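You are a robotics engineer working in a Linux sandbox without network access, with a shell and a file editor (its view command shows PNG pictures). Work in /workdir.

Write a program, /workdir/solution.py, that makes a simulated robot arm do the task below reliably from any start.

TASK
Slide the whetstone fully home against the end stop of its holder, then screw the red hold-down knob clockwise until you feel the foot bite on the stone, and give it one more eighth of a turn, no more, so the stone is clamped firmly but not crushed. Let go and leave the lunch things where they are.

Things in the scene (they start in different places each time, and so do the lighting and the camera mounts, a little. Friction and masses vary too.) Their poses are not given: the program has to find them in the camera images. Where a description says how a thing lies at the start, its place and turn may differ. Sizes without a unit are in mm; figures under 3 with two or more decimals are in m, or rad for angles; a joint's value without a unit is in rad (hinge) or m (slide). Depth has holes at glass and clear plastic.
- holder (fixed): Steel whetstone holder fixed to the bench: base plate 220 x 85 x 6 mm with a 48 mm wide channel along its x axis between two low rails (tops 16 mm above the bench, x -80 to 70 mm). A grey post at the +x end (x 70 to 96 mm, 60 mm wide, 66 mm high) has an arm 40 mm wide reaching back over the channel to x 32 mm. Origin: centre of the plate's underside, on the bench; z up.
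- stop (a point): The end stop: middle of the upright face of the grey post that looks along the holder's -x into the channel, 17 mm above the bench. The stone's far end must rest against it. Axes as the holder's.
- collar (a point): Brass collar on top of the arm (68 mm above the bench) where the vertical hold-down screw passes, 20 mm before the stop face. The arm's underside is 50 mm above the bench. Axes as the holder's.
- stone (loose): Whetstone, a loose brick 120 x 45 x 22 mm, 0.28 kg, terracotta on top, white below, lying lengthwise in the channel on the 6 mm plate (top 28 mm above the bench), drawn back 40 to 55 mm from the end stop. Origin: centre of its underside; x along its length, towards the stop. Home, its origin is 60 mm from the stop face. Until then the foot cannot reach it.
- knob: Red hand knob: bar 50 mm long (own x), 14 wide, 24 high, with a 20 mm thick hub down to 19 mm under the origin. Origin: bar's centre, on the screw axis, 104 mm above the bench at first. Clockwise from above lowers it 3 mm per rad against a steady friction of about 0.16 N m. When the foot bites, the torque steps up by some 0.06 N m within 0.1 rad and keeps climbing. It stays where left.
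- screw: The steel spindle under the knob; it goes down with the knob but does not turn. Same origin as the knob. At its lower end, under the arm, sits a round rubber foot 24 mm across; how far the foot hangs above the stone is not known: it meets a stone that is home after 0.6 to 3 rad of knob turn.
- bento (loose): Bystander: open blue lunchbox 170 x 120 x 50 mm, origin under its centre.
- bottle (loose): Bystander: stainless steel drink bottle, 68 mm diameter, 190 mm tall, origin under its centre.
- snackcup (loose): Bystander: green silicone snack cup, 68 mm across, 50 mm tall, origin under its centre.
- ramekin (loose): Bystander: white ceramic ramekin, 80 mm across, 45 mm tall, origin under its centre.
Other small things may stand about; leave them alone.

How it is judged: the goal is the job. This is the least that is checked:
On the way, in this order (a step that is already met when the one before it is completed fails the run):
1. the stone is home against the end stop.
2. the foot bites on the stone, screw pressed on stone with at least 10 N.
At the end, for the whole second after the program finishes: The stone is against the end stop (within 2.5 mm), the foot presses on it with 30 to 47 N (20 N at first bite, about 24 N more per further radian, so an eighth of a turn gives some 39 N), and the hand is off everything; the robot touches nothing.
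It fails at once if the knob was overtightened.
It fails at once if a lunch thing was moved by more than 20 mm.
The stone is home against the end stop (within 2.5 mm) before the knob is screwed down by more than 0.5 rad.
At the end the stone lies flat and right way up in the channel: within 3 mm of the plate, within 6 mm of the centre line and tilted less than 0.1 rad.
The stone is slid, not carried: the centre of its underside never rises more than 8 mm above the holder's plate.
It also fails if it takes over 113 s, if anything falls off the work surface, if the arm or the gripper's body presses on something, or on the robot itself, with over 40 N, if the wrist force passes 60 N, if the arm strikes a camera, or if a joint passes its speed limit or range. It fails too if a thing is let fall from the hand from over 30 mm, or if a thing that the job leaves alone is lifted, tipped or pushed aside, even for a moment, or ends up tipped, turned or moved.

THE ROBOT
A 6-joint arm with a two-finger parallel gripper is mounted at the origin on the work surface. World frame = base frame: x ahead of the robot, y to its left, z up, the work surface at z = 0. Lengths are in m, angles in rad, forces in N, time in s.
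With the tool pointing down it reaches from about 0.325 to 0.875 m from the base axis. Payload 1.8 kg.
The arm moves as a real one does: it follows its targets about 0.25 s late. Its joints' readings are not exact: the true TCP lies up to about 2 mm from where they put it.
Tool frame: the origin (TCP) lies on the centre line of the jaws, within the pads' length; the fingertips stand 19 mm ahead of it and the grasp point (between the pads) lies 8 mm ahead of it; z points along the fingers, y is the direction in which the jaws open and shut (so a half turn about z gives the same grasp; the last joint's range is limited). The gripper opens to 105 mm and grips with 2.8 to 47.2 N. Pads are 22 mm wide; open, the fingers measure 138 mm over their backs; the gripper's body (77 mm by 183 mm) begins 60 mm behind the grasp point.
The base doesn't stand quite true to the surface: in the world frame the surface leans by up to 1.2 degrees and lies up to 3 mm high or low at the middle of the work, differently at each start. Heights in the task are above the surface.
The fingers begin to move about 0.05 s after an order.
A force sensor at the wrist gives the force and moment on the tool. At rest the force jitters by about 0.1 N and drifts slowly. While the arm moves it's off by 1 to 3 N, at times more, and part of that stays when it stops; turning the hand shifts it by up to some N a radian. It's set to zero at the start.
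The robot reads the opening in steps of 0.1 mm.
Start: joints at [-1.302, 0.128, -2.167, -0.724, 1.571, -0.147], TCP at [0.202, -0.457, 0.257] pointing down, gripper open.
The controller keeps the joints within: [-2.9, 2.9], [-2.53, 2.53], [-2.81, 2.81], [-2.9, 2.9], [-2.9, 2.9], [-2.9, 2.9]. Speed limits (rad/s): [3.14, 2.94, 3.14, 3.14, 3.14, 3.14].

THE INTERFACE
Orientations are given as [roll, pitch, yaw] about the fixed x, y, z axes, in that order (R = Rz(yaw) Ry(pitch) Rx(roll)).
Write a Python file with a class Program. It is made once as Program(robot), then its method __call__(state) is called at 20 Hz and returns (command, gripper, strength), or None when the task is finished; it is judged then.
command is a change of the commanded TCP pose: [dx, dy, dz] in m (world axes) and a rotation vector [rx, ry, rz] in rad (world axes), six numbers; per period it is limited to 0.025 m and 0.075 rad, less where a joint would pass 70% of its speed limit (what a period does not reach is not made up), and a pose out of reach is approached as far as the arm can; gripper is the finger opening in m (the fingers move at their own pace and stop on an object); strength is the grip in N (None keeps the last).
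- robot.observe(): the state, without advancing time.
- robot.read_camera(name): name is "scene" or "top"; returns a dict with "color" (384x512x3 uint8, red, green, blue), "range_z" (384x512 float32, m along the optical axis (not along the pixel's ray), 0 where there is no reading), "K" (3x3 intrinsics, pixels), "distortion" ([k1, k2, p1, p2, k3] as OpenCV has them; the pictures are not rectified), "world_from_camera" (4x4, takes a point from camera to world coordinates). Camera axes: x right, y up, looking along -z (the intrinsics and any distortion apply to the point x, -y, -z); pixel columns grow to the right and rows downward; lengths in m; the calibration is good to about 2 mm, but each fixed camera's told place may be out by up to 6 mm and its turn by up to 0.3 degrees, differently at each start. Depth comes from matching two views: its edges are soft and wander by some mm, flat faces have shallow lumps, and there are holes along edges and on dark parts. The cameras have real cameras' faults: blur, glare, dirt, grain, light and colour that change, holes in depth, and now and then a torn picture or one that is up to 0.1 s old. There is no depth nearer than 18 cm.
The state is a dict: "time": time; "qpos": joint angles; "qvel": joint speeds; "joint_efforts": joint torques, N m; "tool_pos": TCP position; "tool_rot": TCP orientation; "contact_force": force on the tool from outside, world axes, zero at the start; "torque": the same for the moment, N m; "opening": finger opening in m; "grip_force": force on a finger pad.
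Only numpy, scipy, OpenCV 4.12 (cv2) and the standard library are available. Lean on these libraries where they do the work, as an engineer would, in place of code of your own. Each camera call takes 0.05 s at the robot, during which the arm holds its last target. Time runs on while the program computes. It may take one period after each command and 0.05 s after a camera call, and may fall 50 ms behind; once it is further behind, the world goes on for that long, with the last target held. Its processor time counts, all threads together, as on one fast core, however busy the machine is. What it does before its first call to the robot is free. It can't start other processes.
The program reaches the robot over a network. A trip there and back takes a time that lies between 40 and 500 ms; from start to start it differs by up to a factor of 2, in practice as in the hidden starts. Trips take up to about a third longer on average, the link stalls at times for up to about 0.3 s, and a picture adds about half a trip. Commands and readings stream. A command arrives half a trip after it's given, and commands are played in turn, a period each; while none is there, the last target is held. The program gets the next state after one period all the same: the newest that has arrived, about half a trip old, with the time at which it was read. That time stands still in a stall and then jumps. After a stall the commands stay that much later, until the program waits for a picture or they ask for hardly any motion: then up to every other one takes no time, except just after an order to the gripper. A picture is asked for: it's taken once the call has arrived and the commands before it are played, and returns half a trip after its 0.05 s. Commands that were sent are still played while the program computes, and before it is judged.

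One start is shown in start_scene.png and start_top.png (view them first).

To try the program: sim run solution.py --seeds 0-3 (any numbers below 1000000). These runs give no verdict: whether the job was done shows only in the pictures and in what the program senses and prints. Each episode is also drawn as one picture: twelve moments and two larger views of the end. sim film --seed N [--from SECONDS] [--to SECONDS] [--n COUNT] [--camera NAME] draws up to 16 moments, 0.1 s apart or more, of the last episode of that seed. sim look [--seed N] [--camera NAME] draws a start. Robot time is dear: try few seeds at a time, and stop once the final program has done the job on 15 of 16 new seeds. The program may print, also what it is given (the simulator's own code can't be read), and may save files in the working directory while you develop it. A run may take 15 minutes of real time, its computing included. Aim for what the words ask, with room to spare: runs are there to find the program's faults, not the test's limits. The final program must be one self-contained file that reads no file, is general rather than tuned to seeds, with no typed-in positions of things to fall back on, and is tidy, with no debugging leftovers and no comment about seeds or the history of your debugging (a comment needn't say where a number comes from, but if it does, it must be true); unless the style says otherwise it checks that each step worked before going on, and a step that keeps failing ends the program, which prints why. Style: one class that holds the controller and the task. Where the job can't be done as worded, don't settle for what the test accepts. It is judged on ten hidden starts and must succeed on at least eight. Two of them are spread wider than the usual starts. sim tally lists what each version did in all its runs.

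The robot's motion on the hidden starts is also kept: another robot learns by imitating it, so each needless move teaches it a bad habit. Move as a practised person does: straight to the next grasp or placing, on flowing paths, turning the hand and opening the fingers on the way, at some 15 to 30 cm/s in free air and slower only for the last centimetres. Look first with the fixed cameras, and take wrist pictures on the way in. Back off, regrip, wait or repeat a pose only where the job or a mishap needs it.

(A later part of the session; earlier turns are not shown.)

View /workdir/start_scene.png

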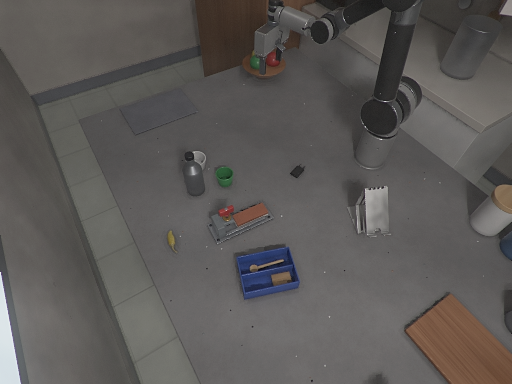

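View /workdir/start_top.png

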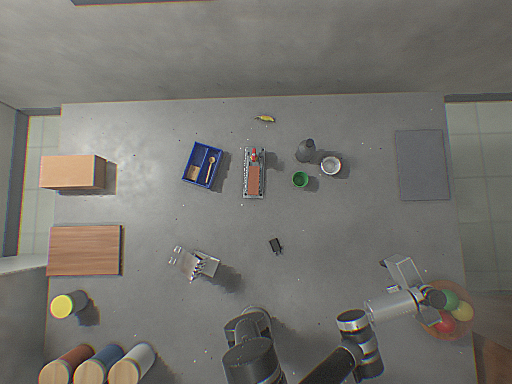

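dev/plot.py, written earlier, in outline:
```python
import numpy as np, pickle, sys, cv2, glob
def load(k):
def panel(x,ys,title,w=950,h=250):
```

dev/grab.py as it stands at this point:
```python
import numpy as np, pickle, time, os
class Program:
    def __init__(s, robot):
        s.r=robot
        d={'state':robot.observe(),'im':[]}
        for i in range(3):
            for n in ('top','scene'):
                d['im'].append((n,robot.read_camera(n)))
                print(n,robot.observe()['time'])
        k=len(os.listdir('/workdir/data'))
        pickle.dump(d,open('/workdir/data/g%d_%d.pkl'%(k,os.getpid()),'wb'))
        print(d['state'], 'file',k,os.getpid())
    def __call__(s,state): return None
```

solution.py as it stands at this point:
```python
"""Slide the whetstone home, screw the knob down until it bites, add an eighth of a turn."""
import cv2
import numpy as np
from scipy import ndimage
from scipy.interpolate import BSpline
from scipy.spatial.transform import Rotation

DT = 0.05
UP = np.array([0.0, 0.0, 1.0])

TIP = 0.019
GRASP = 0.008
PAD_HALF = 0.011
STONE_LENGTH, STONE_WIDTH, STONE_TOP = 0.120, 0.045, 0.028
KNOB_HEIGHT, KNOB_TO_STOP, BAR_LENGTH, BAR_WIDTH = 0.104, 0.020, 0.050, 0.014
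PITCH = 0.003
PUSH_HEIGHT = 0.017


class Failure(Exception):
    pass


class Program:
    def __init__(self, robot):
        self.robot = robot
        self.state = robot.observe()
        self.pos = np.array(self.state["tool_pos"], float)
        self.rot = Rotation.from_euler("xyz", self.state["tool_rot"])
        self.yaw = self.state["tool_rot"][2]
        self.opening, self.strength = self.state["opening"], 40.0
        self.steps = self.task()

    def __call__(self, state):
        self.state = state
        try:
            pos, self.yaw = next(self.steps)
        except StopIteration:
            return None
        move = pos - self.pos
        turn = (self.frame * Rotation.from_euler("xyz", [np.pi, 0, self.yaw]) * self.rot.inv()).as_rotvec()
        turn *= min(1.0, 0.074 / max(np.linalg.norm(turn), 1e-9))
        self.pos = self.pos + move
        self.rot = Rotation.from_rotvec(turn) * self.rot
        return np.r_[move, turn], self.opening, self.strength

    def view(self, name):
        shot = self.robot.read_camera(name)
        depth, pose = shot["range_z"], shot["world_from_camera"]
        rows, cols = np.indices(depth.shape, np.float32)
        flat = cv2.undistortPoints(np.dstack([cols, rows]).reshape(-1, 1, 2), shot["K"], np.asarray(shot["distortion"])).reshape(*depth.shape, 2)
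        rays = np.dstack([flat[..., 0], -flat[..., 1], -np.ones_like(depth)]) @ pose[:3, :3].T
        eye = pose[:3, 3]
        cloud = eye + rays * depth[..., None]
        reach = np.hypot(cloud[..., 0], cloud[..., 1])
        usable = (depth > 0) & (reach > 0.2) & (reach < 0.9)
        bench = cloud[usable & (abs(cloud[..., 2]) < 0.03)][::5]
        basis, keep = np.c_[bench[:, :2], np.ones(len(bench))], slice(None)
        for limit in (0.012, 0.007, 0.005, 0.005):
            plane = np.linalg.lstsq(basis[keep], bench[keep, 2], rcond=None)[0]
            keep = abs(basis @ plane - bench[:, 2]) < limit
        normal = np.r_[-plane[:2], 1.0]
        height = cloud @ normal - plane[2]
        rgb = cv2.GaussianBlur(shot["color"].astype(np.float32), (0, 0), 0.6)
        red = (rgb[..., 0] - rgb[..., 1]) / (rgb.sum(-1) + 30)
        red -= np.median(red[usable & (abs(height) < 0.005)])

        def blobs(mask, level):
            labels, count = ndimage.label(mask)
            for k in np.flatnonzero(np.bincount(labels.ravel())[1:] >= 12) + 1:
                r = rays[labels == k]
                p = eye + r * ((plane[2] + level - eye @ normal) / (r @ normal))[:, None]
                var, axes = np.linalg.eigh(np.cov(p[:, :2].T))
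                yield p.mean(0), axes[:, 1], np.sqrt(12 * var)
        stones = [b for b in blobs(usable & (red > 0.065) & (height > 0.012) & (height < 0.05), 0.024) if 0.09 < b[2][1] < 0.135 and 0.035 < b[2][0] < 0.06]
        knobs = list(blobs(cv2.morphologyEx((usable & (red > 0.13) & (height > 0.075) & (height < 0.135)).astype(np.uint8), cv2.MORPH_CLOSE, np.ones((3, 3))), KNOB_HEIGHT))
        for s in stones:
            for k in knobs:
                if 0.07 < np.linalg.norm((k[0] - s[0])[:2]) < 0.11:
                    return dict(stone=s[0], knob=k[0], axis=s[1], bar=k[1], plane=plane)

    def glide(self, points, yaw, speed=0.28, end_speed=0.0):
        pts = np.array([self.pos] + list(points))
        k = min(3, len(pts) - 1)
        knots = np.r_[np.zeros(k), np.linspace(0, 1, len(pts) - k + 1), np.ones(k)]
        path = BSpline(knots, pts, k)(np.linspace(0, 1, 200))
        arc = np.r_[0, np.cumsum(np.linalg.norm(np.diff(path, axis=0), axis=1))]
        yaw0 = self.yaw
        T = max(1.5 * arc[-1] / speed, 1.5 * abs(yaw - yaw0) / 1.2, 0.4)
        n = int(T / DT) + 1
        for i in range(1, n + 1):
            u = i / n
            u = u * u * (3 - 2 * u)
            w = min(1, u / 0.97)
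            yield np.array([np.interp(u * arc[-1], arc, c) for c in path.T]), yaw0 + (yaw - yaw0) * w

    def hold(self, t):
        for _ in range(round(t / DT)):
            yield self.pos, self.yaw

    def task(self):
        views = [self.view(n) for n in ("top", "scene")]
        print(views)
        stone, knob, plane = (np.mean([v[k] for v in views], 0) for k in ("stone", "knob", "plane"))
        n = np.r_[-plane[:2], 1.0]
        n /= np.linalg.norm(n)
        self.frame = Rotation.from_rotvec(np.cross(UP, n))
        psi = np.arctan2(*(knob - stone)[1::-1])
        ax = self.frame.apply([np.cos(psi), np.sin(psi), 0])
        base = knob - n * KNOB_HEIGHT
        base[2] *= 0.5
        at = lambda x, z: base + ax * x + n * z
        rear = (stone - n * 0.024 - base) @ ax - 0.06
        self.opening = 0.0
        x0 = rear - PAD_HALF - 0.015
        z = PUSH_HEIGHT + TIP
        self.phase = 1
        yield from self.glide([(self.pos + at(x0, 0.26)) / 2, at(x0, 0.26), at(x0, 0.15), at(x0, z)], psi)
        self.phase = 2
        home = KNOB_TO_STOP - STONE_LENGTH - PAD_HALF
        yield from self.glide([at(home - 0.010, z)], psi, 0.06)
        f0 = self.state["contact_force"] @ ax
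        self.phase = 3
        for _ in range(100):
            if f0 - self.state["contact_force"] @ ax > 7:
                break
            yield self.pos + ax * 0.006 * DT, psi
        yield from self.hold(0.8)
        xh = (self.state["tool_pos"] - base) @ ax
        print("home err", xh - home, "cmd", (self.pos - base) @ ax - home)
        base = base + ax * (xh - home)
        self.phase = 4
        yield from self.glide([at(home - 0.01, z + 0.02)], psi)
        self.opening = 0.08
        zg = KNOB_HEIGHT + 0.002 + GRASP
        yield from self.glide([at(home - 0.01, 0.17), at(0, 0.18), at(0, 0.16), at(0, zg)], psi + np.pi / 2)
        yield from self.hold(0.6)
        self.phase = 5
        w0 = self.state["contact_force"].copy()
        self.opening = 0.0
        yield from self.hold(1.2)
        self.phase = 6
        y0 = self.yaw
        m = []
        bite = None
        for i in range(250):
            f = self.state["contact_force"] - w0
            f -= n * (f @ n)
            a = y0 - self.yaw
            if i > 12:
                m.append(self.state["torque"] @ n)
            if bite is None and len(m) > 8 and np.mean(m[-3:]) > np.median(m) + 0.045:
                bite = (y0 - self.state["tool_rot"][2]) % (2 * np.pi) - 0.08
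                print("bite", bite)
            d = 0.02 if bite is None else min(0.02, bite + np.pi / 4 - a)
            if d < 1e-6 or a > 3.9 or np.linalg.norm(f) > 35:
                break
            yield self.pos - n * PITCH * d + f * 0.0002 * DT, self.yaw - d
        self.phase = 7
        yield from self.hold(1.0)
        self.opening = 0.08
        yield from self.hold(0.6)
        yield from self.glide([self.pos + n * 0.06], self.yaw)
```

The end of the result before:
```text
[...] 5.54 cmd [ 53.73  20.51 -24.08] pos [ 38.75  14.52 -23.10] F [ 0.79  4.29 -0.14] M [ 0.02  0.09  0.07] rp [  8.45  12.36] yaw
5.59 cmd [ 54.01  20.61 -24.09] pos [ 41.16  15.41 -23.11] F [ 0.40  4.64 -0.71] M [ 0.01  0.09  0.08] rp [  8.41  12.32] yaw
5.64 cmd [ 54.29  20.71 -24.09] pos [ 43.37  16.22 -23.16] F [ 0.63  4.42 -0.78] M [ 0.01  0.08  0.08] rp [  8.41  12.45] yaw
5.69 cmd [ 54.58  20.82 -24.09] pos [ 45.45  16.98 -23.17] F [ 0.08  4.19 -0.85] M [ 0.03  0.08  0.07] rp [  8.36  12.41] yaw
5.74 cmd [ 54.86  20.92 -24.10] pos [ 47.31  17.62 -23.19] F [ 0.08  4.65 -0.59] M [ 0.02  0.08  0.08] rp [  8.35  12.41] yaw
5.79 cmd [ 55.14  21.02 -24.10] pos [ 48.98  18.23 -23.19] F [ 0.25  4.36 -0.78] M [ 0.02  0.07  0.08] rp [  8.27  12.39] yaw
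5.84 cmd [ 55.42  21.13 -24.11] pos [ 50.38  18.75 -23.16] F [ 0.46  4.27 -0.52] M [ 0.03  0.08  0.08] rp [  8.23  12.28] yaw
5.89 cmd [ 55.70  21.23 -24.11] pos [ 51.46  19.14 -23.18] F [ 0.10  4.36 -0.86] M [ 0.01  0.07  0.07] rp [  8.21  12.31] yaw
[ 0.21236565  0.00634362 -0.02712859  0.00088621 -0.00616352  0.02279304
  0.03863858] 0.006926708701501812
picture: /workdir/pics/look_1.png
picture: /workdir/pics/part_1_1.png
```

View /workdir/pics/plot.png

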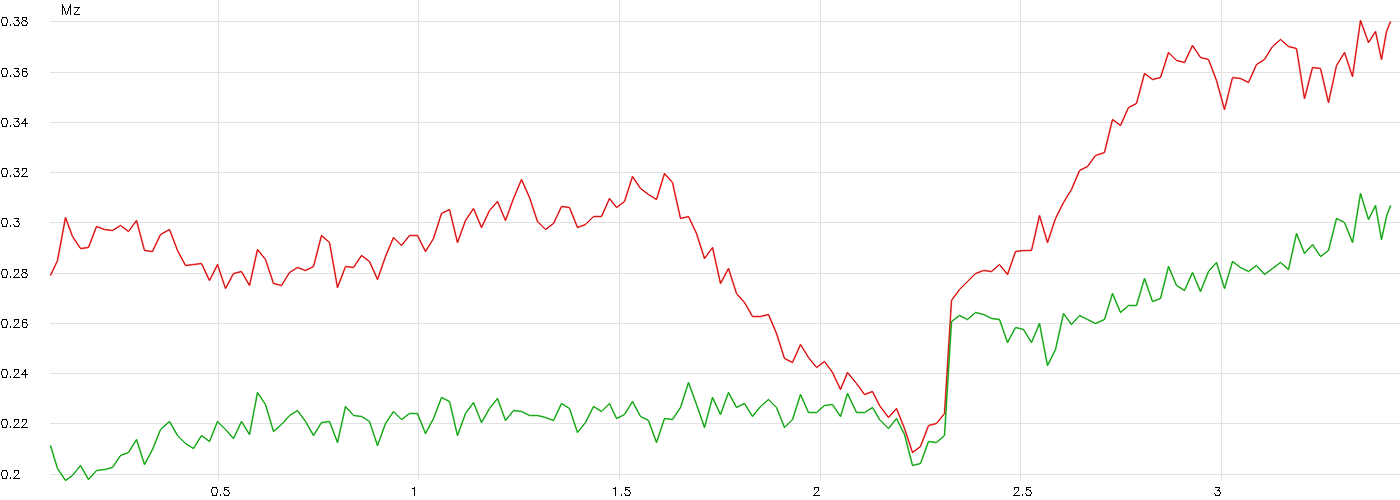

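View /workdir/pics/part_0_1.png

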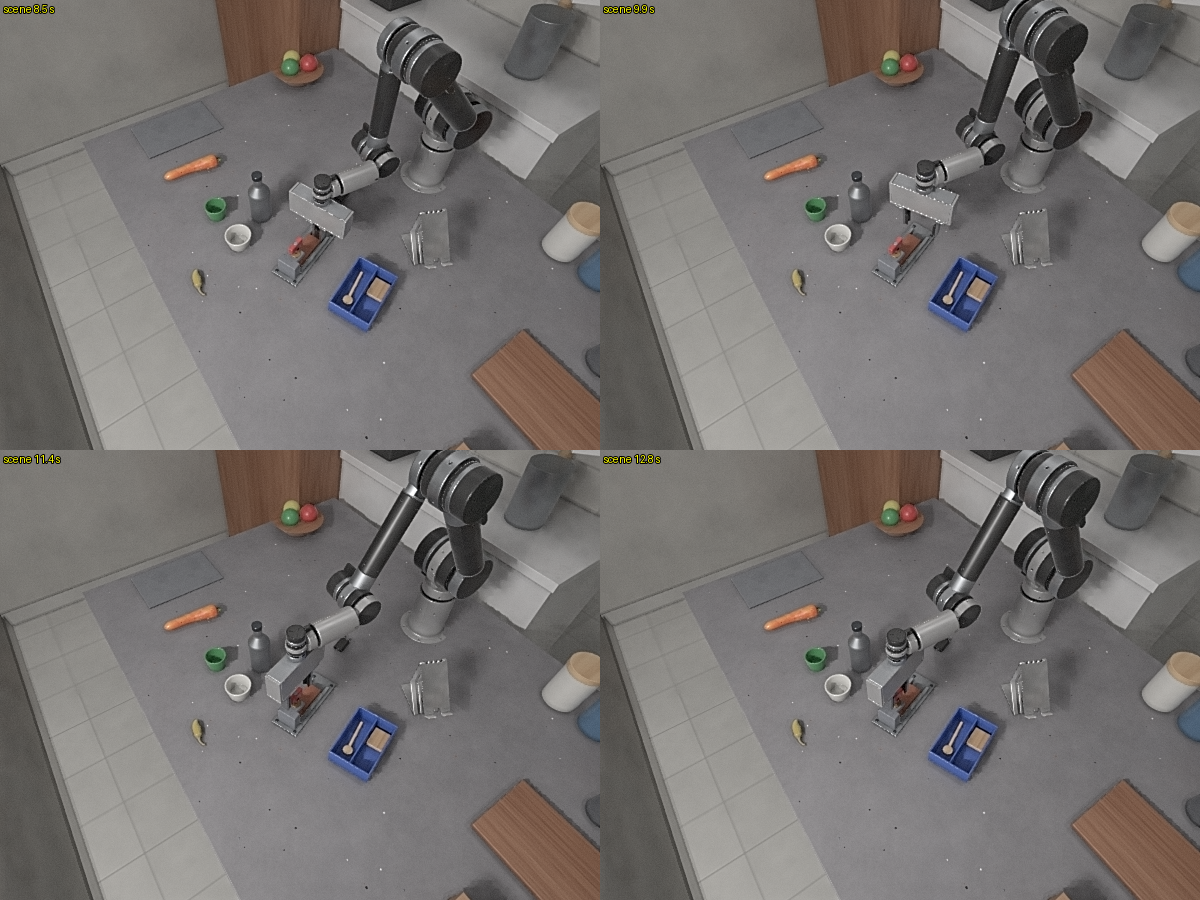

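```bash
cd /workdir; for s in $(seq 100 135); do sim look --seed $s --camera top >/dev/null; cp $(ls -t pics/look* | head -1) data/look_$s.png; done; python3 - <<'E'
import cv2,numpy as np
ims=[cv2.imread('data/look_%d.png'%s) for s in range(100,136)];print(ims[0].shape)
k=ims[0].shape[1]/512
ims=[cv2.resize(i[int(85*k):int(245*k),int(160*k):int(380*k)],(330,240),interpolation=cv2.INTER_CUBIC) for i in ims]
cv2.imwrite('pics/all.png',np.vstack([np.hstack(ims[i:i+6]) for i in range(0,36,6)]))
E
mkdir -p looks; mv data/look_* looks/; sim tally
```

View /workdir/pics/all.png

```text
(384, 512, 3)
version 1, dev/grab.py: 6 runs, on seeds 0-5; peak wrist force 0 N, highest fall 0 mm, largest shift of a thing to be left alone 0 mm
version 2, dev/logged.py: 1 runs, on seeds 1; peak wrist force 39 N, highest fall 2 mm, largest shift of a thing to be left alone 0 mm
The program as it stands hasn't run.
```

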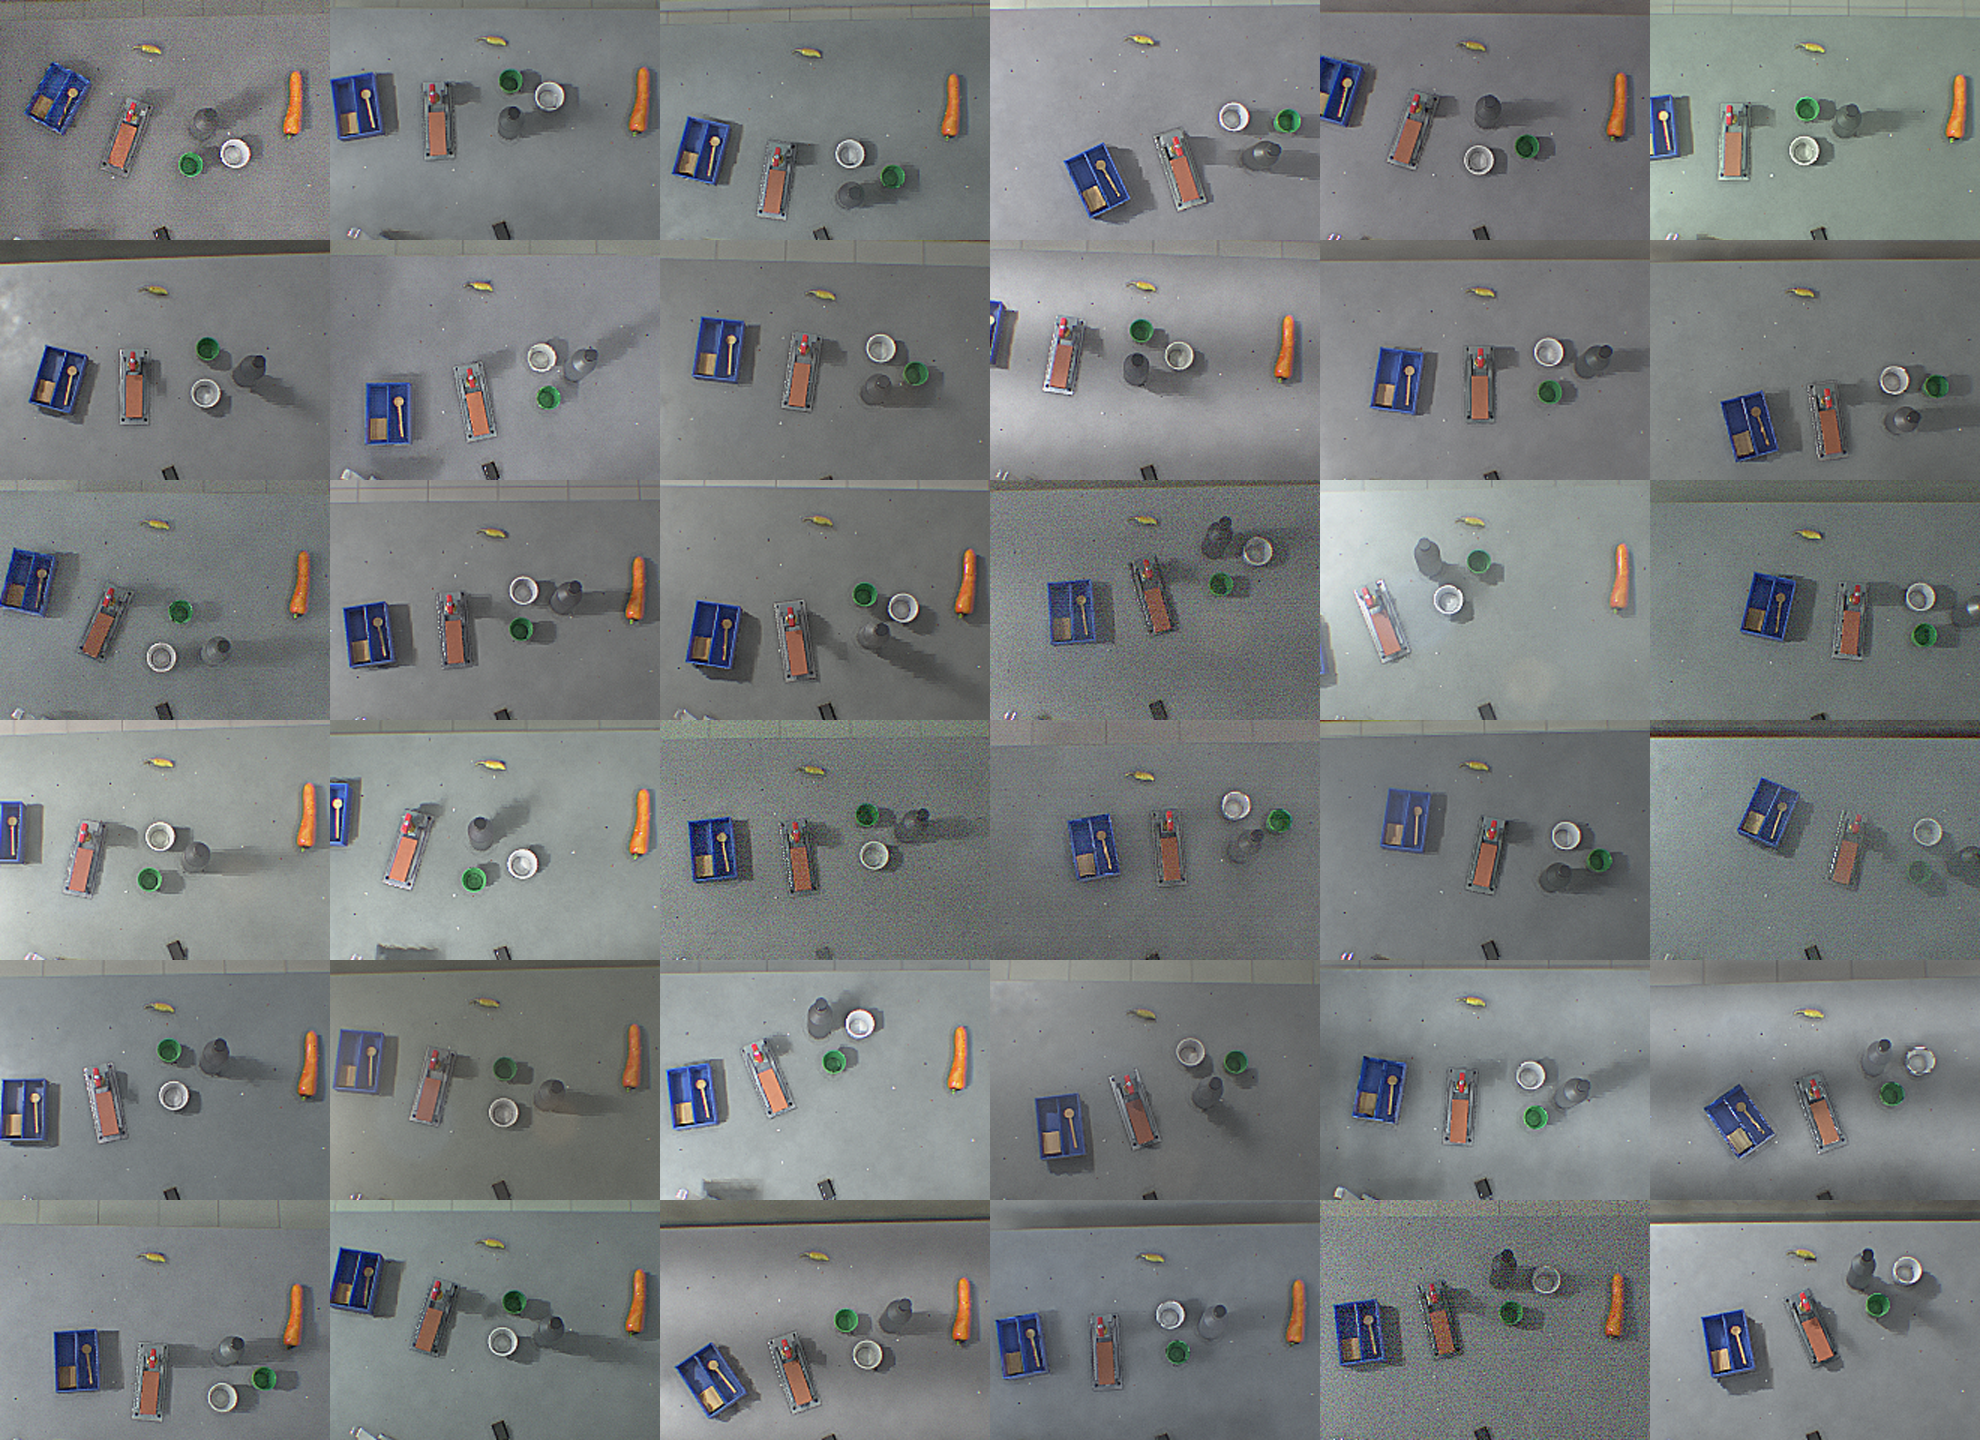

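```bash
cd /workdir; cat > dev/k.py <<'E'
import sys; sys.path.insert(0,'/workdir/dev')
from plot import *
from scipy.optimize import least_squares as ls
np.set_printoptions(precision=4,suppress=True,linewidth=200)
D=load(6);q=D['qpos'];p=D['tool_pos']
r=p[:,0]*np.cos(q[:,0])+p[:,1]*np.sin(q[:,0]);l=-p[:,0]*np.sin(q[:,0])+p[:,1]*np.cos(q[:,0])
print(l[::60],q[::60]); print((q[:,1]-q[:,2]+q[:,3])[::60])
def fk(c,q):
    a=q[:,1];b=q[:,1]-q[:,2];d=b+q[:,3]
    return c[0]*np.sin(a)+c[1]*np.sin(b)+c[2]*np.sin(d)+c[3]*np.cos(d),c[4]+c[0]*np.cos(a)+c[1]*np.cos(b)+c[2]*np.cos(d)-c[3]*np.sin(d)
s=ls(lambda c:np.r_[fk(c,q)[0]-r,fk(c,q)[1]-p[:,2]],[.4,.4,.15,.2,.2]);print(s.x,np.std(s.fun))
for z in(.036,.1,.2,.26):
    def f(x):
        Q=np.array([[0,x[0],-2.81,np.pi/2-x[0]-2.81]]);return fk(s.x,Q)[1]-z
    x=ls(f,[.3]).x;print(z,x,np.hypot(fk(s.x,np.array([[0,x[0],-2.81,np.pi/2-x[0]-2.81]]))[0],l.mean()))
print(np.unique(D['grip_force'][D['time']<5.1]),D['grip_force'][(D['time']>5)&(D['time']<6)])
E
python3 dev/k.py
```

```text
[0.0731 0.0722 0.0734 0.0734 0.0741 0.0738 0.0722 0.0728] [[-1.3017  0.1288 -2.1679 -0.7238  1.5708 -0.1467]
 [-0.2271  0.2055 -2.5477 -1.1771  1.5662 -0.3258]
 [-0.136   0.7817 -2.4083 -1.6043  1.5722 -0.4872]
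 [-0.1321  0.7014 -2.417  -1.5369  1.5722 -0.5026]
 [-0.0407  0.6213 -2.0395 -1.0731  1.5757 -1.9629]
 [-0.0404  0.6335 -2.0295 -1.0775  1.5744 -1.064 ]
 [-0.045   0.6452 -2.0232 -1.082   1.566   0.1221]
 [-0.0527  0.6484 -2.034  -1.0923  1.5692  1.3105]]
[1.5729 1.5761 1.5857 1.5815 1.5877 1.5855 1.5864 1.5901]
[0.3937 0.3212 0.2037 0.1974 0.2772] 2.937878577267806e-06
0.036 [1.0339] [0.3424]
0.1 [0.5638] [0.3479]
0.2 [-0.3469] [0.2811]
0.26 [-0.8601] [0.2164]
[0.] [0.     0.     2.0917 0.2669 0.2656 0.2683 0.2671 0.2662 0.2666 0.2614 0.2647 0.2725 0.2568 0.2594 0.2615 0.2585 0.2574 0.2519 0.2634 0.2869]
```

```bash
cd /workdir; cat > dev/hm.py <<'E'
import numpy as np,pickle,glob,cv2
exec(open('dev/v2.py').read().split('rows=[]')[0])
d=pickle.load(open(glob.glob('data/g2*')[0],'rb'))
H=np.zeros((200,240))
for n,im in d['im']:
    P=cloud(im)[im['range_z']>0];P=P[(P[:,0]>0)&(P[:,0]<.99)&(abs(P[:,1])<.59)&(P[:,2]<.3)]
    np.maximum.at(H,(199-(P[:,0]/.005).astype(int),((.6-P[:,1])/.005).astype(int)),P[:,2])
g=H[130:180,55:105];print('grater',np.sort(g.ravel())[-30::5]);i=np.argwhere(g>.05);print((199-130-i[:,0].min())*.005,(199-130-i[:,0].max())*.005,.6-(55+i[:,1].min())*.005,.6-(55+i[:,1].max())*.005)
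a=cv2.resize(cv2.applyColorMap((H/.25*255).clip(0,255).astype(np.uint8),cv2.COLORMAP_TURBO),(922,768),interpolation=0)
L=[cv2.imread('looks/look_%d.png'%s) for s in(102,112,118,130)]
cv2.imwrite('pics/all.png',np.hstack([a,np.vstack(L[:2]),np.vstack(L[2:])]))
E
python3 dev/hm.py
```

View /workdir/pics/all.png

```text
grater [0.1649 0.1652 0.1661 0.1666 0.1671 0.1698]
0.31 0.145 0.32499999999999996 0.16499999999999998
```

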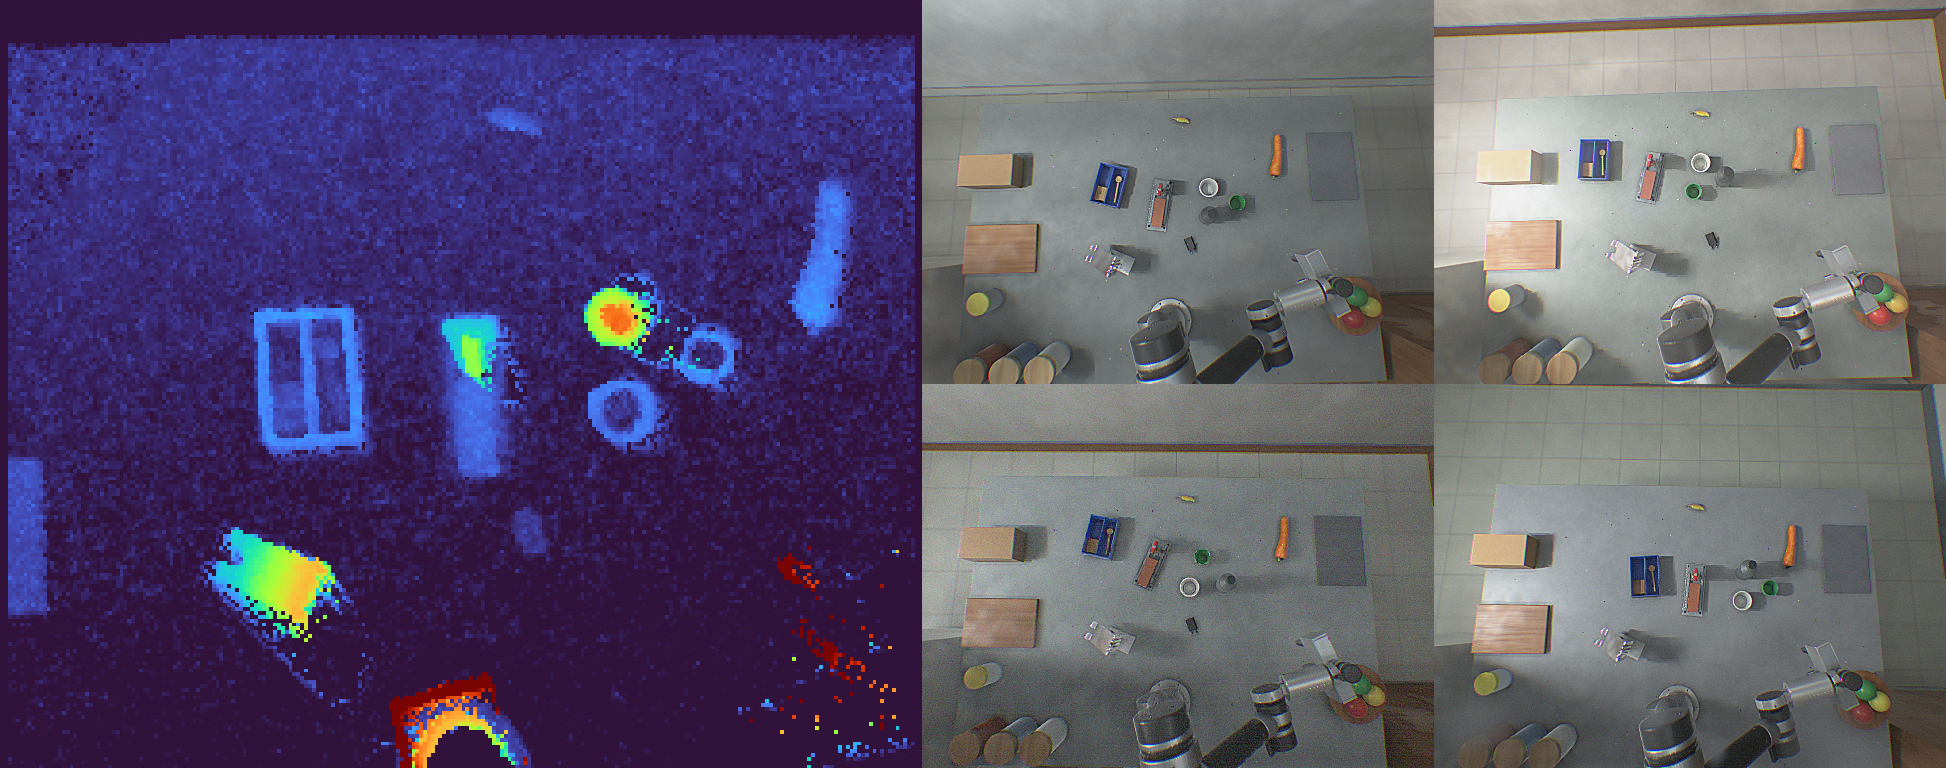

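```bash
cd /workdir; cat > solution.py <<'E'
"""Slide the whetstone home, screw the knob down until it bites, add an eighth of a turn.

The fixed cameras place the holder to a few millimetres and touch does the rest: pushing the
stone against the stop locates the screw along the channel, a soft pinch on the bar locates it
across, and the bite is felt as a step in the wrist torque.
"""
import cv2
import numpy as np
from scipy import ndimage
from scipy.interpolate import BSpline
from scipy.spatial.transform import Rotation

DT = 0.05
UP = np.array([0.0, 0.0, 1.0])

# Robot (m, rad)
TIP = 0.019                 # fingertips ahead of the TCP
PAD_HALF = 0.011
SENSOR_LEVER = 0.187        # from the wrist sensor to the pads
WRIST_LIMIT = 2.85          # usable range of the last joint
INNER_REACH = 0.36          # nearer than this, low down, the hand leans to spare the elbow

# Stone and holder (m, rad); heights are above the bench
STONE_LENGTH, STONE_WIDTH, STONE_TOP = 0.120, 0.045, 0.028
BAR_LENGTH, BAR_WIDTH, KNOB_HEIGHT = 0.050, 0.014, 0.104
SCREW_TO_STOP = 0.020
PITCH = 0.003               # descent per radian
LATEST_BITE = 3.0
FINAL_TURN = np.pi / 4

# Motion (m, rad, s, N)
TRAVEL_HEIGHT = 0.26        # TCP; the fingertips pass 50 mm over the bottle
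PUSH_HEIGHT = 0.018 + TIP   # fingertips between the rail tops and the stone's top
GRIP_HEIGHT = 0.097 + TIP   # pads on the bar, clear of the hub
AIR_SPEED, AIR_ACCEL = 0.28, 0.6
PUSH_SPEED, CREEP_SPEED = 0.04, 0.003
TURN_SPEED, SWING_SPEED, TURN_ACCEL = 0.8, 1.4, 3.5
PINCH_FORCE, GRIP_FORCE = 4.0, 40.0
JAW_CLEARANCE = 0.016       # on each side of the bar
SEAT_FORCE = 3.5
BITE_STEP = 0.03            # N m, half the step to be expected


class Failure(Exception):
    """A step of the task did not work."""


class Program:
    def __init__(self, robot):
        self.robot = robot
        self.state = robot.observe()
        self.pos = np.array(self.state["tool_pos"], float)      # commanded pose
        self.rot = Rotation.from_euler("xyz", self.state["tool_rot"])
        self.yaw = float(self.state["tool_rot"][2])
        self.opening, self.strength = self.state["opening"], GRIP_FORCE
        self.level, self.up = Rotation.identity(), UP           # lean of the bench
        self.steps = self.task()

    # ---------------------------------------------------------------- controller

    def __call__(self, state):
        """Run the task for one period; its steps yield the next TCP position and yaw."""
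        self.state = state
        target = next(self.steps, None)
        if target is None:
            return None
        pos, self.yaw = target
        outward = np.cross(UP, pos) / np.hypot(*pos[:2])
        wanted = (Rotation.from_rotvec(outward * self.lean(pos)) * self.level
                  * Rotation.from_euler("xyz", [np.pi, 0.0, self.yaw]))
        move = self.capped(pos - self.pos, 0.024)
        turn = self.capped((wanted * self.rot.inv()).as_rotvec(), 0.074)
        self.pos = self.pos + move
        self.rot = Rotation.from_rotvec(turn) * self.rot
        return np.r_[move, turn], self.opening, self.strength

    @staticmethod
    def capped(vector, limit):
        return vector * min(1.0, limit / max(np.linalg.norm(vector), 1e-12))

    @staticmethod
    def wrapped(angle, period=2 * np.pi):
        return (angle + period / 2) % period - period / 2

    @staticmethod
    def lean(pos):
        """Angle by which the wrist leans away from the base so that a near, low pose is in reach."""
        near = np.clip((INNER_REACH - np.hypot(*pos[:2])) / 0.2, 0.0, 0.35)
        return near * np.clip((TRAVEL_HEIGHT - pos[2]) / 0.12, 0.0, 1.0)

    def heading(self, yaw):
        return self.level.apply([np.cos(yaw), np.sin(yaw), 0.0])

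    def measured_yaw(self):
        return self.yaw + self.wrapped(self.state["tool_rot"][2] - self.yaw)

    def pad_force(self, zero):
        """Sideways force on the pads, from the wrist moment, which drifts less than the force."""
        return np.cross(self.up, self.state["torque"] - zero) / SENSOR_LEVER

    def glide(self, points, yaw, speed=AIR_SPEED):
        """Follow a smooth curve shaped by the points to the last one, turning on the way."""
        points = np.array([self.pos, *points])
        order = min(3, len(points) - 1)
        knots = np.r_[np.zeros(order), np.linspace(0, 1, len(points) - order + 1), np.ones(order)]
        path = BSpline(knots, points, order)(np.linspace(0, 1, 200))
        step = np.maximum(np.linalg.norm(np.diff(path, axis=0), axis=1), 1e-9)
        arc = np.r_[0.0, np.cumsum(step)]
        pace = np.minimum(speed, np.sqrt(2 * AIR_ACCEL * np.minimum(arc, 0.4 * (arc[-1] - arc))))
        times = np.r_[0.0, np.cumsum(2 * step / (pace[1:] + pace[:-1]))]
        start = self.yaw
        periods = int(max(times[-1], 1.5 * abs(yaw - start) / (0.85 * SWING_SPEED)) / DT) + 1
        for share in np.arange(1, periods + 1) / periods:
            turned = min(1.0, share / 0.85)
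            yield (np.array([np.interp(share * times[-1], times, c) for c in path.T]),
                   start + (yaw - start) * turned ** 2 * (3 - 2 * turned))

    def swing(self, yaw):
        """Turn the empty hand on the spot."""
        rate = 0.0
        while abs(yaw - self.yaw) > 1e-6:
            left = abs(yaw - self.yaw)
            rate = min(SWING_SPEED, rate + TURN_ACCEL * DT, np.sqrt(2 * TURN_ACCEL * left), left / DT)
            yield self.pos, self.yaw + np.sign(yaw - self.yaw) * rate * DT

    def wait(self, condition, timeout, readings=1):
        """Hold still until the condition is met by so many fresh readings in a row."""
        met, stamp = 0, None
        for _ in range(round(timeout / DT)):
            if self.state["time"] != stamp:
                stamp = self.state["time"]
                met = met + 1 if condition() else 0
                if met >= readings:
                    return True
            yield self.pos, self.yaw
        return False

    # ---------------------------------------------------------------- vision

    @staticmethod
    def fit_bench(points):
        """Coefficients (a, b, c) of the bench plane z = a x + b y + c."""
        basis, keep = np.c_[points[:, :2], np.ones(len(points))], slice(None)
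        for limit in (0.012, 0.007, 0.005, 0.005):
            plane = np.linalg.lstsq(basis[keep], points[keep, 2], rcond=None)[0]
            keep = abs(basis @ plane - points[:, 2]) < limit
        return plane

    @staticmethod
    def red_patches(redness, band, holes):
        """Pixels and weights of each reddish patch in a height band, cut at half its contrast."""
        labels, _ = ndimage.label(band & (redness > 0.02))
        for index, box in enumerate(ndimage.find_objects(labels), 1):
            box = tuple(slice(max(s.start - 3, 0), s.stop + 3) for s in box)
            core, red = labels[box] == index, redness[box]
            if core.sum() < 15:
                continue
            full = np.percentile(red[core], 70)
            region = ndimage.binary_dilation(core & (red > full / 2), iterations=2)
            weight = np.clip(2.5 * red / full - 0.75, 0, 1) * (region & (band[box] | holes[box]))
            rows, cols = np.nonzero(weight)
            if len(rows) >= 15:
                yield (rows + box[0].start, cols + box[1].start), weight[rows, cols]

    def look(self, camera):
        """Bench plane, stone and knob as one camera sees them, or None."""
        shot = self.robot.read_camera(camera)
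        depth, pose = shot["range_z"], shot["world_from_camera"]
        rows, cols = np.indices(depth.shape, np.float32)
        flat = cv2.undistortPoints(np.dstack([cols, rows]).reshape(-1, 1, 2), shot["K"],
                                   np.asarray(shot["distortion"])).reshape(*depth.shape, 2)
        rays = np.dstack([flat[..., 0], -flat[..., 1], -np.ones_like(depth)]) @ pose[:3, :3].T
        eye = pose[:3, 3]
        cloud = eye + rays * depth[..., None]
        reach = np.hypot(cloud[..., 0], cloud[..., 1])
        usable = (depth > 0) & (reach > 0.2) & (reach < 0.9)
        bench = usable & (abs(cloud[..., 2]) < 0.025)
        if bench.sum() < 2000:
            return None
        plane = self.fit_bench(cloud[bench][::5])
        normal = np.r_[-plane[:2], 1.0]
        height = cloud @ normal - plane[2]

        rgb = cv2.GaussianBlur(shot["color"].astype(np.float32), (0, 0), 0.7)
        rgb *= 128 / np.median(rgb[bench][::5], axis=0)
        redness = (rgb @ np.float32([1.0, -1.25, 0.25])) / 384

        def shapes(low, high, middle):
            """Centre, direction, length and width of the patches, laid at their known height."""
            band = usable & (height > low) & (height < high)
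            for pixels, weight in self.red_patches(redness, band, depth == 0):
                ray = rays[pixels]
                points = eye + ray * ((plane[2] + middle - eye @ normal) / (ray @ normal))[:, None]
                spread, axes = np.linalg.eigh(np.cov(points[:, :2].T, aweights=weight))
                width, length = np.sqrt(12 * abs(spread))
                yield np.average(points, 0, weight), np.arctan2(axes[1, 1], axes[0, 1]), length, width

        knobs = [k for k in shapes(0.072, 0.14, KNOB_HEIGHT) if 0.035 < k[2] < 0.075 and k[3] < 0.045]
        for stone, direction, length, width in shapes(0.010, 0.05, STONE_TOP - 0.005):
            if abs(length - STONE_LENGTH) > 0.015 or abs(width - STONE_WIDTH) > 0.013:
                continue
            for knob, bar, _, _ in knobs:
                line = (knob - stone - normal * (KNOB_HEIGHT - STONE_TOP + 0.005))[:2]
                yaw = np.arctan2(line[1], line[0])
                skew = self.wrapped(direction - yaw, np.pi)
                gap = np.linalg.norm(line) + SCREW_TO_STOP - STONE_LENGTH / 2
                if abs(skew) < 0.15 and 0.03 < gap < 0.065:
                    return {"plane": plane, "screw": knob - normal * KNOB_HEIGHT, "gap": gap,
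                            "yaw": yaw + skew / 2, "bar": yaw + self.wrapped(bar - yaw, np.pi)}
        return None

    def find_holder(self):
        """Set the screw's place on the bench, the channel's and the bar's yaw and the stone's gap."""
        views = {}
        for _ in range(4):
            for camera in ("top", "scene"):
                views[camera] = views.get(camera) or self.look(camera)
            top, scene = views["top"], views["scene"]
            if top and scene:
                if (np.linalg.norm(top["screw"] - scene["screw"]) < 0.025
                        and abs(top["gap"] - scene["gap"]) < 0.008):
                    break
                views = {}
        seen = [view for view in (top, scene) if view]
        if not seen or not views:
            raise Failure("the cameras gave no consistent view of the stone and the knob")
        plane, self.screw = (np.mean([view[key] for view in seen], 0) for key in ("plane", "screw"))
        self.up = np.r_[-plane[:2], 1.0] / np.linalg.norm(np.r_[plane[:2], 1.0])
        self.level = Rotation.from_rotvec(np.cross(UP, self.up))
        self.screw[2] *= 0.5    # the bench lies about as near to z = 0 as the cameras can measure
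        self.channel, self.bar, self.gap = (seen[0][key] for key in ("yaw", "bar", "gap"))
        self.axis = self.heading(self.channel)

    def place(self, along, height):
        """Point over the channel's centre line, measured from the screw towards the stop."""
        return self.screw + self.axis * along + self.up * height

    def along(self, point):
        return (point - self.screw) @ self.axis

    # ---------------------------------------------------------------- task

    def task(self):
        try:
            self.find_holder()
            yield from self.push_stone()
            yield from self.reach_knob()
            yield from self.tighten()
        except Failure as reason:
            print(f"Stopped: {reason}")
        if self.pos[2] < 2 * KNOB_HEIGHT:
            yield from self.withdraw()

    def push_stone(self):
        """Push the stone's near end with shut fingers until the stop is felt."""
        home = SCREW_TO_STOP - STONE_LENGTH - PAD_HALF
        behind = home - self.gap - 0.016
        above = self.place(behind, TRAVEL_HEIGHT)
        self.opening = 0.0
        yield from self.glide([(self.pos + above) / 2, above, self.place(behind, 0.14),
                               self.place(behind, PUSH_HEIGHT)], self.channel)

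        # The first touch and the gap seen in the picture tell where to start creeping.
        creep_from, touch, speed = home - 0.012, None, 0.0
        zero, free, stamp = self.state["torque"], behind, None
        while True:
            here = self.along(self.state["tool_pos"])
            if touch is None and self.state["grip_force"] > 0.05 and here > behind + 0.002:
                touch = free - (PUSH_HEIGHT - STONE_TOP) * self.lean(self.state["tool_pos"])
                creep_from = min(touch + self.gap - 0.003, home + 0.008)
            elif touch is None:
                zero, free = self.state["torque"], here
            elif here > touch + 0.008 and -self.pad_force(zero) @ self.axis > SEAT_FORCE:
                break
            ahead = self.along(self.pos)
            if ahead > home + 0.02 or self.pad_force(zero) @ self.axis < -25:
                raise Failure("the stone did not slide up to the stop")
            speed = min(speed + 0.01, np.clip(5 * (creep_from - ahead), CREEP_SPEED, PUSH_SPEED))
            stalled, stamp = self.state["time"] == stamp, self.state["time"]
            yield self.pos + self.axis * DT * (0.0 if stalled and ahead > creep_from else speed), self.yaw
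        print("dev push", 1e3 * np.round([self.gap, here - touch - self.gap, here - home], 4), self.channel, self.bar, self.screw)
        if abs(here - touch - self.gap) > 0.007:
            raise Failure(f"the stone stopped after {here - touch:.3f} m of {self.gap:.3f} m")
        self.screw = self.screw + self.axis * (here - home)

    def reach_knob(self):
        """Draw back off the stone and arc over until the open fingers straddle the bar."""
        back = self.along(self.pos) - 0.022
        crest = GRIP_HEIGHT + 0.035
        path = [self.place(back + 0.006, PUSH_HEIGHT), self.place(back, PUSH_HEIGHT),
                self.place(back, PUSH_HEIGHT + 0.03), self.place(back + 0.03, crest),
                self.place(0.0, crest), self.place(0.0, GRIP_HEIGHT)]
        for pos, yaw in self.glide(path, self.bar, 0.2):
            if (pos - self.screw) @ self.up > PUSH_HEIGHT + 0.03:
                self.opening = BAR_WIDTH + 2 * JAW_CLEARANCE
            yield pos, yaw

    def grip(self, width):
        """Centre the hand on the bar and grip it; returns the wrist moment of the free hand."""
        goal = self.pos
        yield from self.wait(lambda: np.linalg.norm(self.state["tool_pos"] - self.pos) < 0.008
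                             and abs(self.measured_yaw() - self.yaw) < 0.15, 2.0)
        jaw = self.heading(self.yaw + np.pi / 2)
        self.opening, self.strength = 0.0, PINCH_FORCE
        free = [self.state["torque"]]

        def touching():
            if self.state["grip_force"] < 0.05:
                free.append(self.state["torque"])
            return self.state["grip_force"] > 0.3 * PINCH_FORCE

        if not (yield from self.wait(touching, 2.5, readings=3)):
            raise Failure("the fingers did not find the knob")
        zero = np.median(free[-4:], axis=0)
        # The jaws stop at the first pad's touch, so the spare opening is twice the offset.
        offset = np.sign(self.pad_force(zero) @ jaw) * max(self.state["opening"] - width, 0.0) / 2
        print("dev pinch", 1e3 * offset, self.state["opening"], self.pad_force(zero), 1e3 * (goal - self.state["tool_pos"]))
        if abs(offset) > 0.0005:
            centre = self.state["tool_pos"] @ jaw + offset
            self.opening = self.state["opening"]
            yield from self.glide([self.pos + jaw * (centre - self.pos @ jaw)], self.yaw)
            yield from self.wait(lambda: abs(self.state["tool_pos"] @ jaw - centre) < 0.001, 1.0)
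        self.opening, self.strength = 0.0, GRIP_FORCE
        if not (yield from self.wait(lambda: self.holding(width), 2.0)):
            raise Failure(f"no firm grip on the bar (opening {self.state['opening']:.4f} m)")
        return zero

    def holding(self, width):
        return self.state["grip_force"] > GRIP_FORCE / 2 and abs(self.state["opening"] - width) < 0.003

    def release(self, opening):
        self.opening = opening
        if not (yield from self.wait(lambda: self.state["grip_force"] < 0.05, 2.0)):
            print("The fingers are still touching something")

    def withdraw(self):
        if self.pos[2] > KNOB_HEIGHT - 0.02:
            yield from self.release(min(self.state["opening"] + 2 * JAW_CLEARANCE, 0.1))
            yield from self.glide([self.pos + self.up * 0.06], self.yaw)
        else:
            back = self.pos - self.axis * 0.02
            yield from self.glide([back, back, back + self.up * 0.06], self.yaw)

    def tighten(self):
        """Screw down to the bite and an eighth on, changing grip if the wrist runs out of range."""
        self.turned, self.bite, self.friction = 0.0, None, None
        if (yield from self.stroke(BAR_WIDTH)):
            return
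        yield from self.release(BAR_LENGTH + 2 * JAW_CLEARANCE)
        yield from self.swing(self.yaw + np.pi / 2)
        if not (yield from self.stroke(BAR_LENGTH)):
            raise Failure("the wrist ran out of range on the second grip")

    def stroke(self, width):
        """Grip and turn; True when the knob is tight, False at the end of the wrist's range."""
        zero = yield from self.grip(width)
        lift = self.state["contact_force"] @ self.up
        start = self.turned
        origin = self.measured_yaw() + start
        limit = start + WRIST_LIMIT - self.state["qpos"][5]
        trace = [] if self.friction is None else [(start - a, self.friction) for a in (0.3, 0.2, 0.1, 0.0)]
        rate = 0.0
        for _ in range(round(15 / DT)):
            self.turned = origin - self.measured_yaw()
            side = self.pad_force(zero)
            axial = self.state["contact_force"] @ self.up - lift
            if not self.holding(width) or np.linalg.norm(side) > 40:
                raise Failure("the grip on the knob slipped or jammed")
            if self.turned > max(start + 0.08, trace[-1][0] + 0.015 if trace else 0.0):
                # Pressing along the screw helps to turn it, so that share is added back.
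                trace.append((self.turned, (self.state["torque"] - zero) @ self.up + PITCH * axial))
                self.feel(np.array(trace))

            goal = LATEST_BITE + 0.5 if self.bite is None else self.bite + FINAL_TURN
            end = min(goal, limit)
            if self.turned > end - 0.04:
                if end < goal - 0.04:
                    self.turned = origin - self.yaw
                    return False
                if self.bite is None:
                    raise Failure("the foot never bit on the stone")
                print(f"Bite after {self.bite:.2f} rad, stopped at {end:.2f} rad")
                return True

            # The command never leads the readings by so much that a bite could be overrun.
            ordered = origin - self.yaw
            left = max(end - ordered, 0.0)
            rate = min(TURN_SPEED, rate + TURN_ACCEL * DT, np.sqrt(2 * TURN_ACCEL * left), left / DT,
                       max(5 * (self.turned + 0.6 - ordered), 0.0))
            load = side + self.up * axial
            give = 0.00012 * (load - self.capped(load, 2.0))
            yield self.pos + (give - self.up * PITCH * rate) * DT, self.yaw - rate * DT
        raise Failure("the knob does not turn")

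    def feel(self, trace):
        """Look for the bite in the (angle, torque) readings so far."""
        angle, torque = trace.T
        if self.friction is None and angle[-1] > 0.4:
            self.friction = np.median(torque)
        before = (angle > angle[-1] - 0.5) & (angle < angle[-1] - 0.14)
        if self.bite is not None or before.sum() < 3:
            return
        high = torque > np.median(torque[before]) + BITE_STEP
        if high[-3:].all():
            last_low = np.flatnonzero(~high)[-1]
            self.bite = angle[last_low:last_low + 2].mean()
E
cat > dev/pv.py <<'E'
import sys,pickle,glob,time,numpy as np
sys.path.insert(0,'/workdir');import solution
np.set_printoptions(precision=1,suppress=True,linewidth=200)
class R:
    def read_camera(s,n):return s.im
p=solution.Program.__new__(solution.Program);p.robot=R()
for f in sorted(glob.glob('/workdir/data/'+sys.argv[1])):
    print(f)
    for n,im in sorted(pickle.load(open(f,'rb'))['im'],key=lambda a:a[0]):
        p.robot.im=im;t=time.process_time();v=p.look(n);t=time.process_time()-t
        print('  %5s'%n,v and (v['screw']*1e3,'gap %.1f yaw %.3f bar %.3f'%(v['gap']*1e3,v['yaw'],v['bar'])),'%.2f'%t)
E
python3 dev/pv.py '*'
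```

```text
/workdir/data/g0_876.pkl
  scene (array([679.9, -84.3,   3.4]), 'gap 42.3 yaw -0.381 bar -0.432') 0.04
  scene (array([680. , -84.1,   3.5]), 'gap 41.9 yaw -0.375 bar -0.397') 0.03
  scene (array([679.7, -84.4,   3.4]), 'gap 41.7 yaw -0.375 bar -0.392') 0.03
    top (array([690.3, -84.4,   3.6]), 'gap 41.8 yaw -0.388 bar -0.360') 0.03
    top (array([690.3, -84.4,   3.8]), 'gap 42.2 yaw -0.387 bar -0.359') 0.03
    top (array([690.3, -84.4,   4. ]), 'gap 41.1 yaw -0.388 bar -0.363') 0.03
/workdir/data/g1_878.pkl
  scene (array([581. ,  45.7,  -9.1]), 'gap 57.7 yaw 0.379 bar 0.431') 0.03
  scene (array([581.8,  46.1,  -9.2]), 'gap 58.4 yaw 0.377 bar 0.422') 0.03
  scene (array([581. ,  45.7,  -9. ]), 'gap 57.2 yaw 0.378 bar 0.423') 0.03
    top (array([576.1,  54.7,  -3.7]), 'gap 51.6 yaw 0.351 bar 0.364') 0.03
    top (array([576. ,  54.6,  -3.8]), 'gap 52.1 yaw 0.352 bar 0.366') 0.03
    top (array([576. ,  54.7,  -3.9]), 'gap 51.8 yaw 0.355 bar 0.364') 0.03
/workdir/data/g2_881.pkl
  scene (array([539.1,  -9.4,  -0.6]), 'gap 53.3 yaw 0.069 bar 0.230') 0.03
  scene (array([538.8,  -9.1,  -0.7]), 'gap 52.4 yaw 0.063 bar 0.214') 0.03
  scene (array([539. ,  -9. ,  -0.7]), 'gap 52.4 yaw 0.061 bar 0.201') 0.03
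    top (array([537.7, -16.1,   1. ]), 'gap 54.8 yaw 0.064 bar 0.057') 0.03
    top (array([537.7, -16. ,   0.8]), 'gap 54.8 yaw 0.063 bar 0.054') 0.03
    top (array([537. , -16.2,   0.8]), 'gap 54.3 yaw 0.062 bar 0.068') 0.03
/workdir/data/g3_880.pkl
  scene (array([ 661.1, -135.9,   -8.2]), 'gap 46.1 yaw -0.321 bar -0.364') 0.03
  scene (array([ 661. , -135.9,   -8. ]), 'gap 46.0 yaw -0.320 bar -0.327') 0.03
  scene (array([ 661.6, -135.7,   -8. ]), 'gap 46.5 yaw -0.319 bar -0.393') 0.03
    top (array([ 668.7, -142.5,    3.1]), 'gap 45.3 yaw -0.326 bar -0.330') 0.03
    top (array([ 668.2, -143. ,    3.1]), 'gap 45.0 yaw -0.332 bar -0.343') 0.03
    top (array([ 668.5, -142.7,    2.9]), 'gap 45.2 yaw -0.324 bar -0.332') 0.03
/workdir/data/g4_2197.pkl
  scene (array([667.1,  33.8,   3.8]), 'gap 46.3 yaw -0.324 bar -0.292') 0.03
  scene (array([667. ,  33.8,   3.8]), 'gap 46.2 yaw -0.325 bar -0.284') 0.03
  scene (array([667.1,  33.9,   3.9]), 'gap 46.3 yaw -0.326 bar -0.279') 0.03
    top (array([667.7,  29.4,  -2.4]), 'gap 48.2 yaw -0.342 bar -0.328') 0.03
    top (array([666.3,  29.8,  -2.6]), 'gap 46.2 yaw -0.343 bar -0.314') 0.03
    top (array([666.5,  29.7,  -2.4]), 'gap 47.0 yaw -0.342 bar -0.321') 0.03
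/workdir/data/g5_2200.pkl
  scene (array([643.8,  -0.7,   2.4]), 'gap 54.3 yaw -0.162 bar -0.097') 0.03
  scene (array([643.4,  -0.7,   2.3]), 'gap 54.4 yaw -0.158 bar -0.068') 0.03
  scene (array([643.1,  -0.3,   2.4]), 'gap 54.1 yaw -0.167 bar -0.034') 0.03
    top (array([640.7,  -1.3,  -1. ]), 'gap 54.6 yaw -0.180 bar -0.163') 0.03
    top (array([641.5,  -1.4,  -0.7]), 'gap 55.2 yaw -0.179 bar -0.174') 0.03
    top (array([641.4,  -1.4,  -0.9]), 'gap 55.0 yaw -0.175 bar -0.174') 0.03
/workdir/data/r6_2967.pkl
  scene (array([581. ,  45.7,  -9.1]), 'gap 57.7 yaw 0.379 bar 0.431') 0.03
    top (array([576.1,  54.7,  -3.7]), 'gap 51.6 yaw 0.351 bar 0.364') 0.03
```

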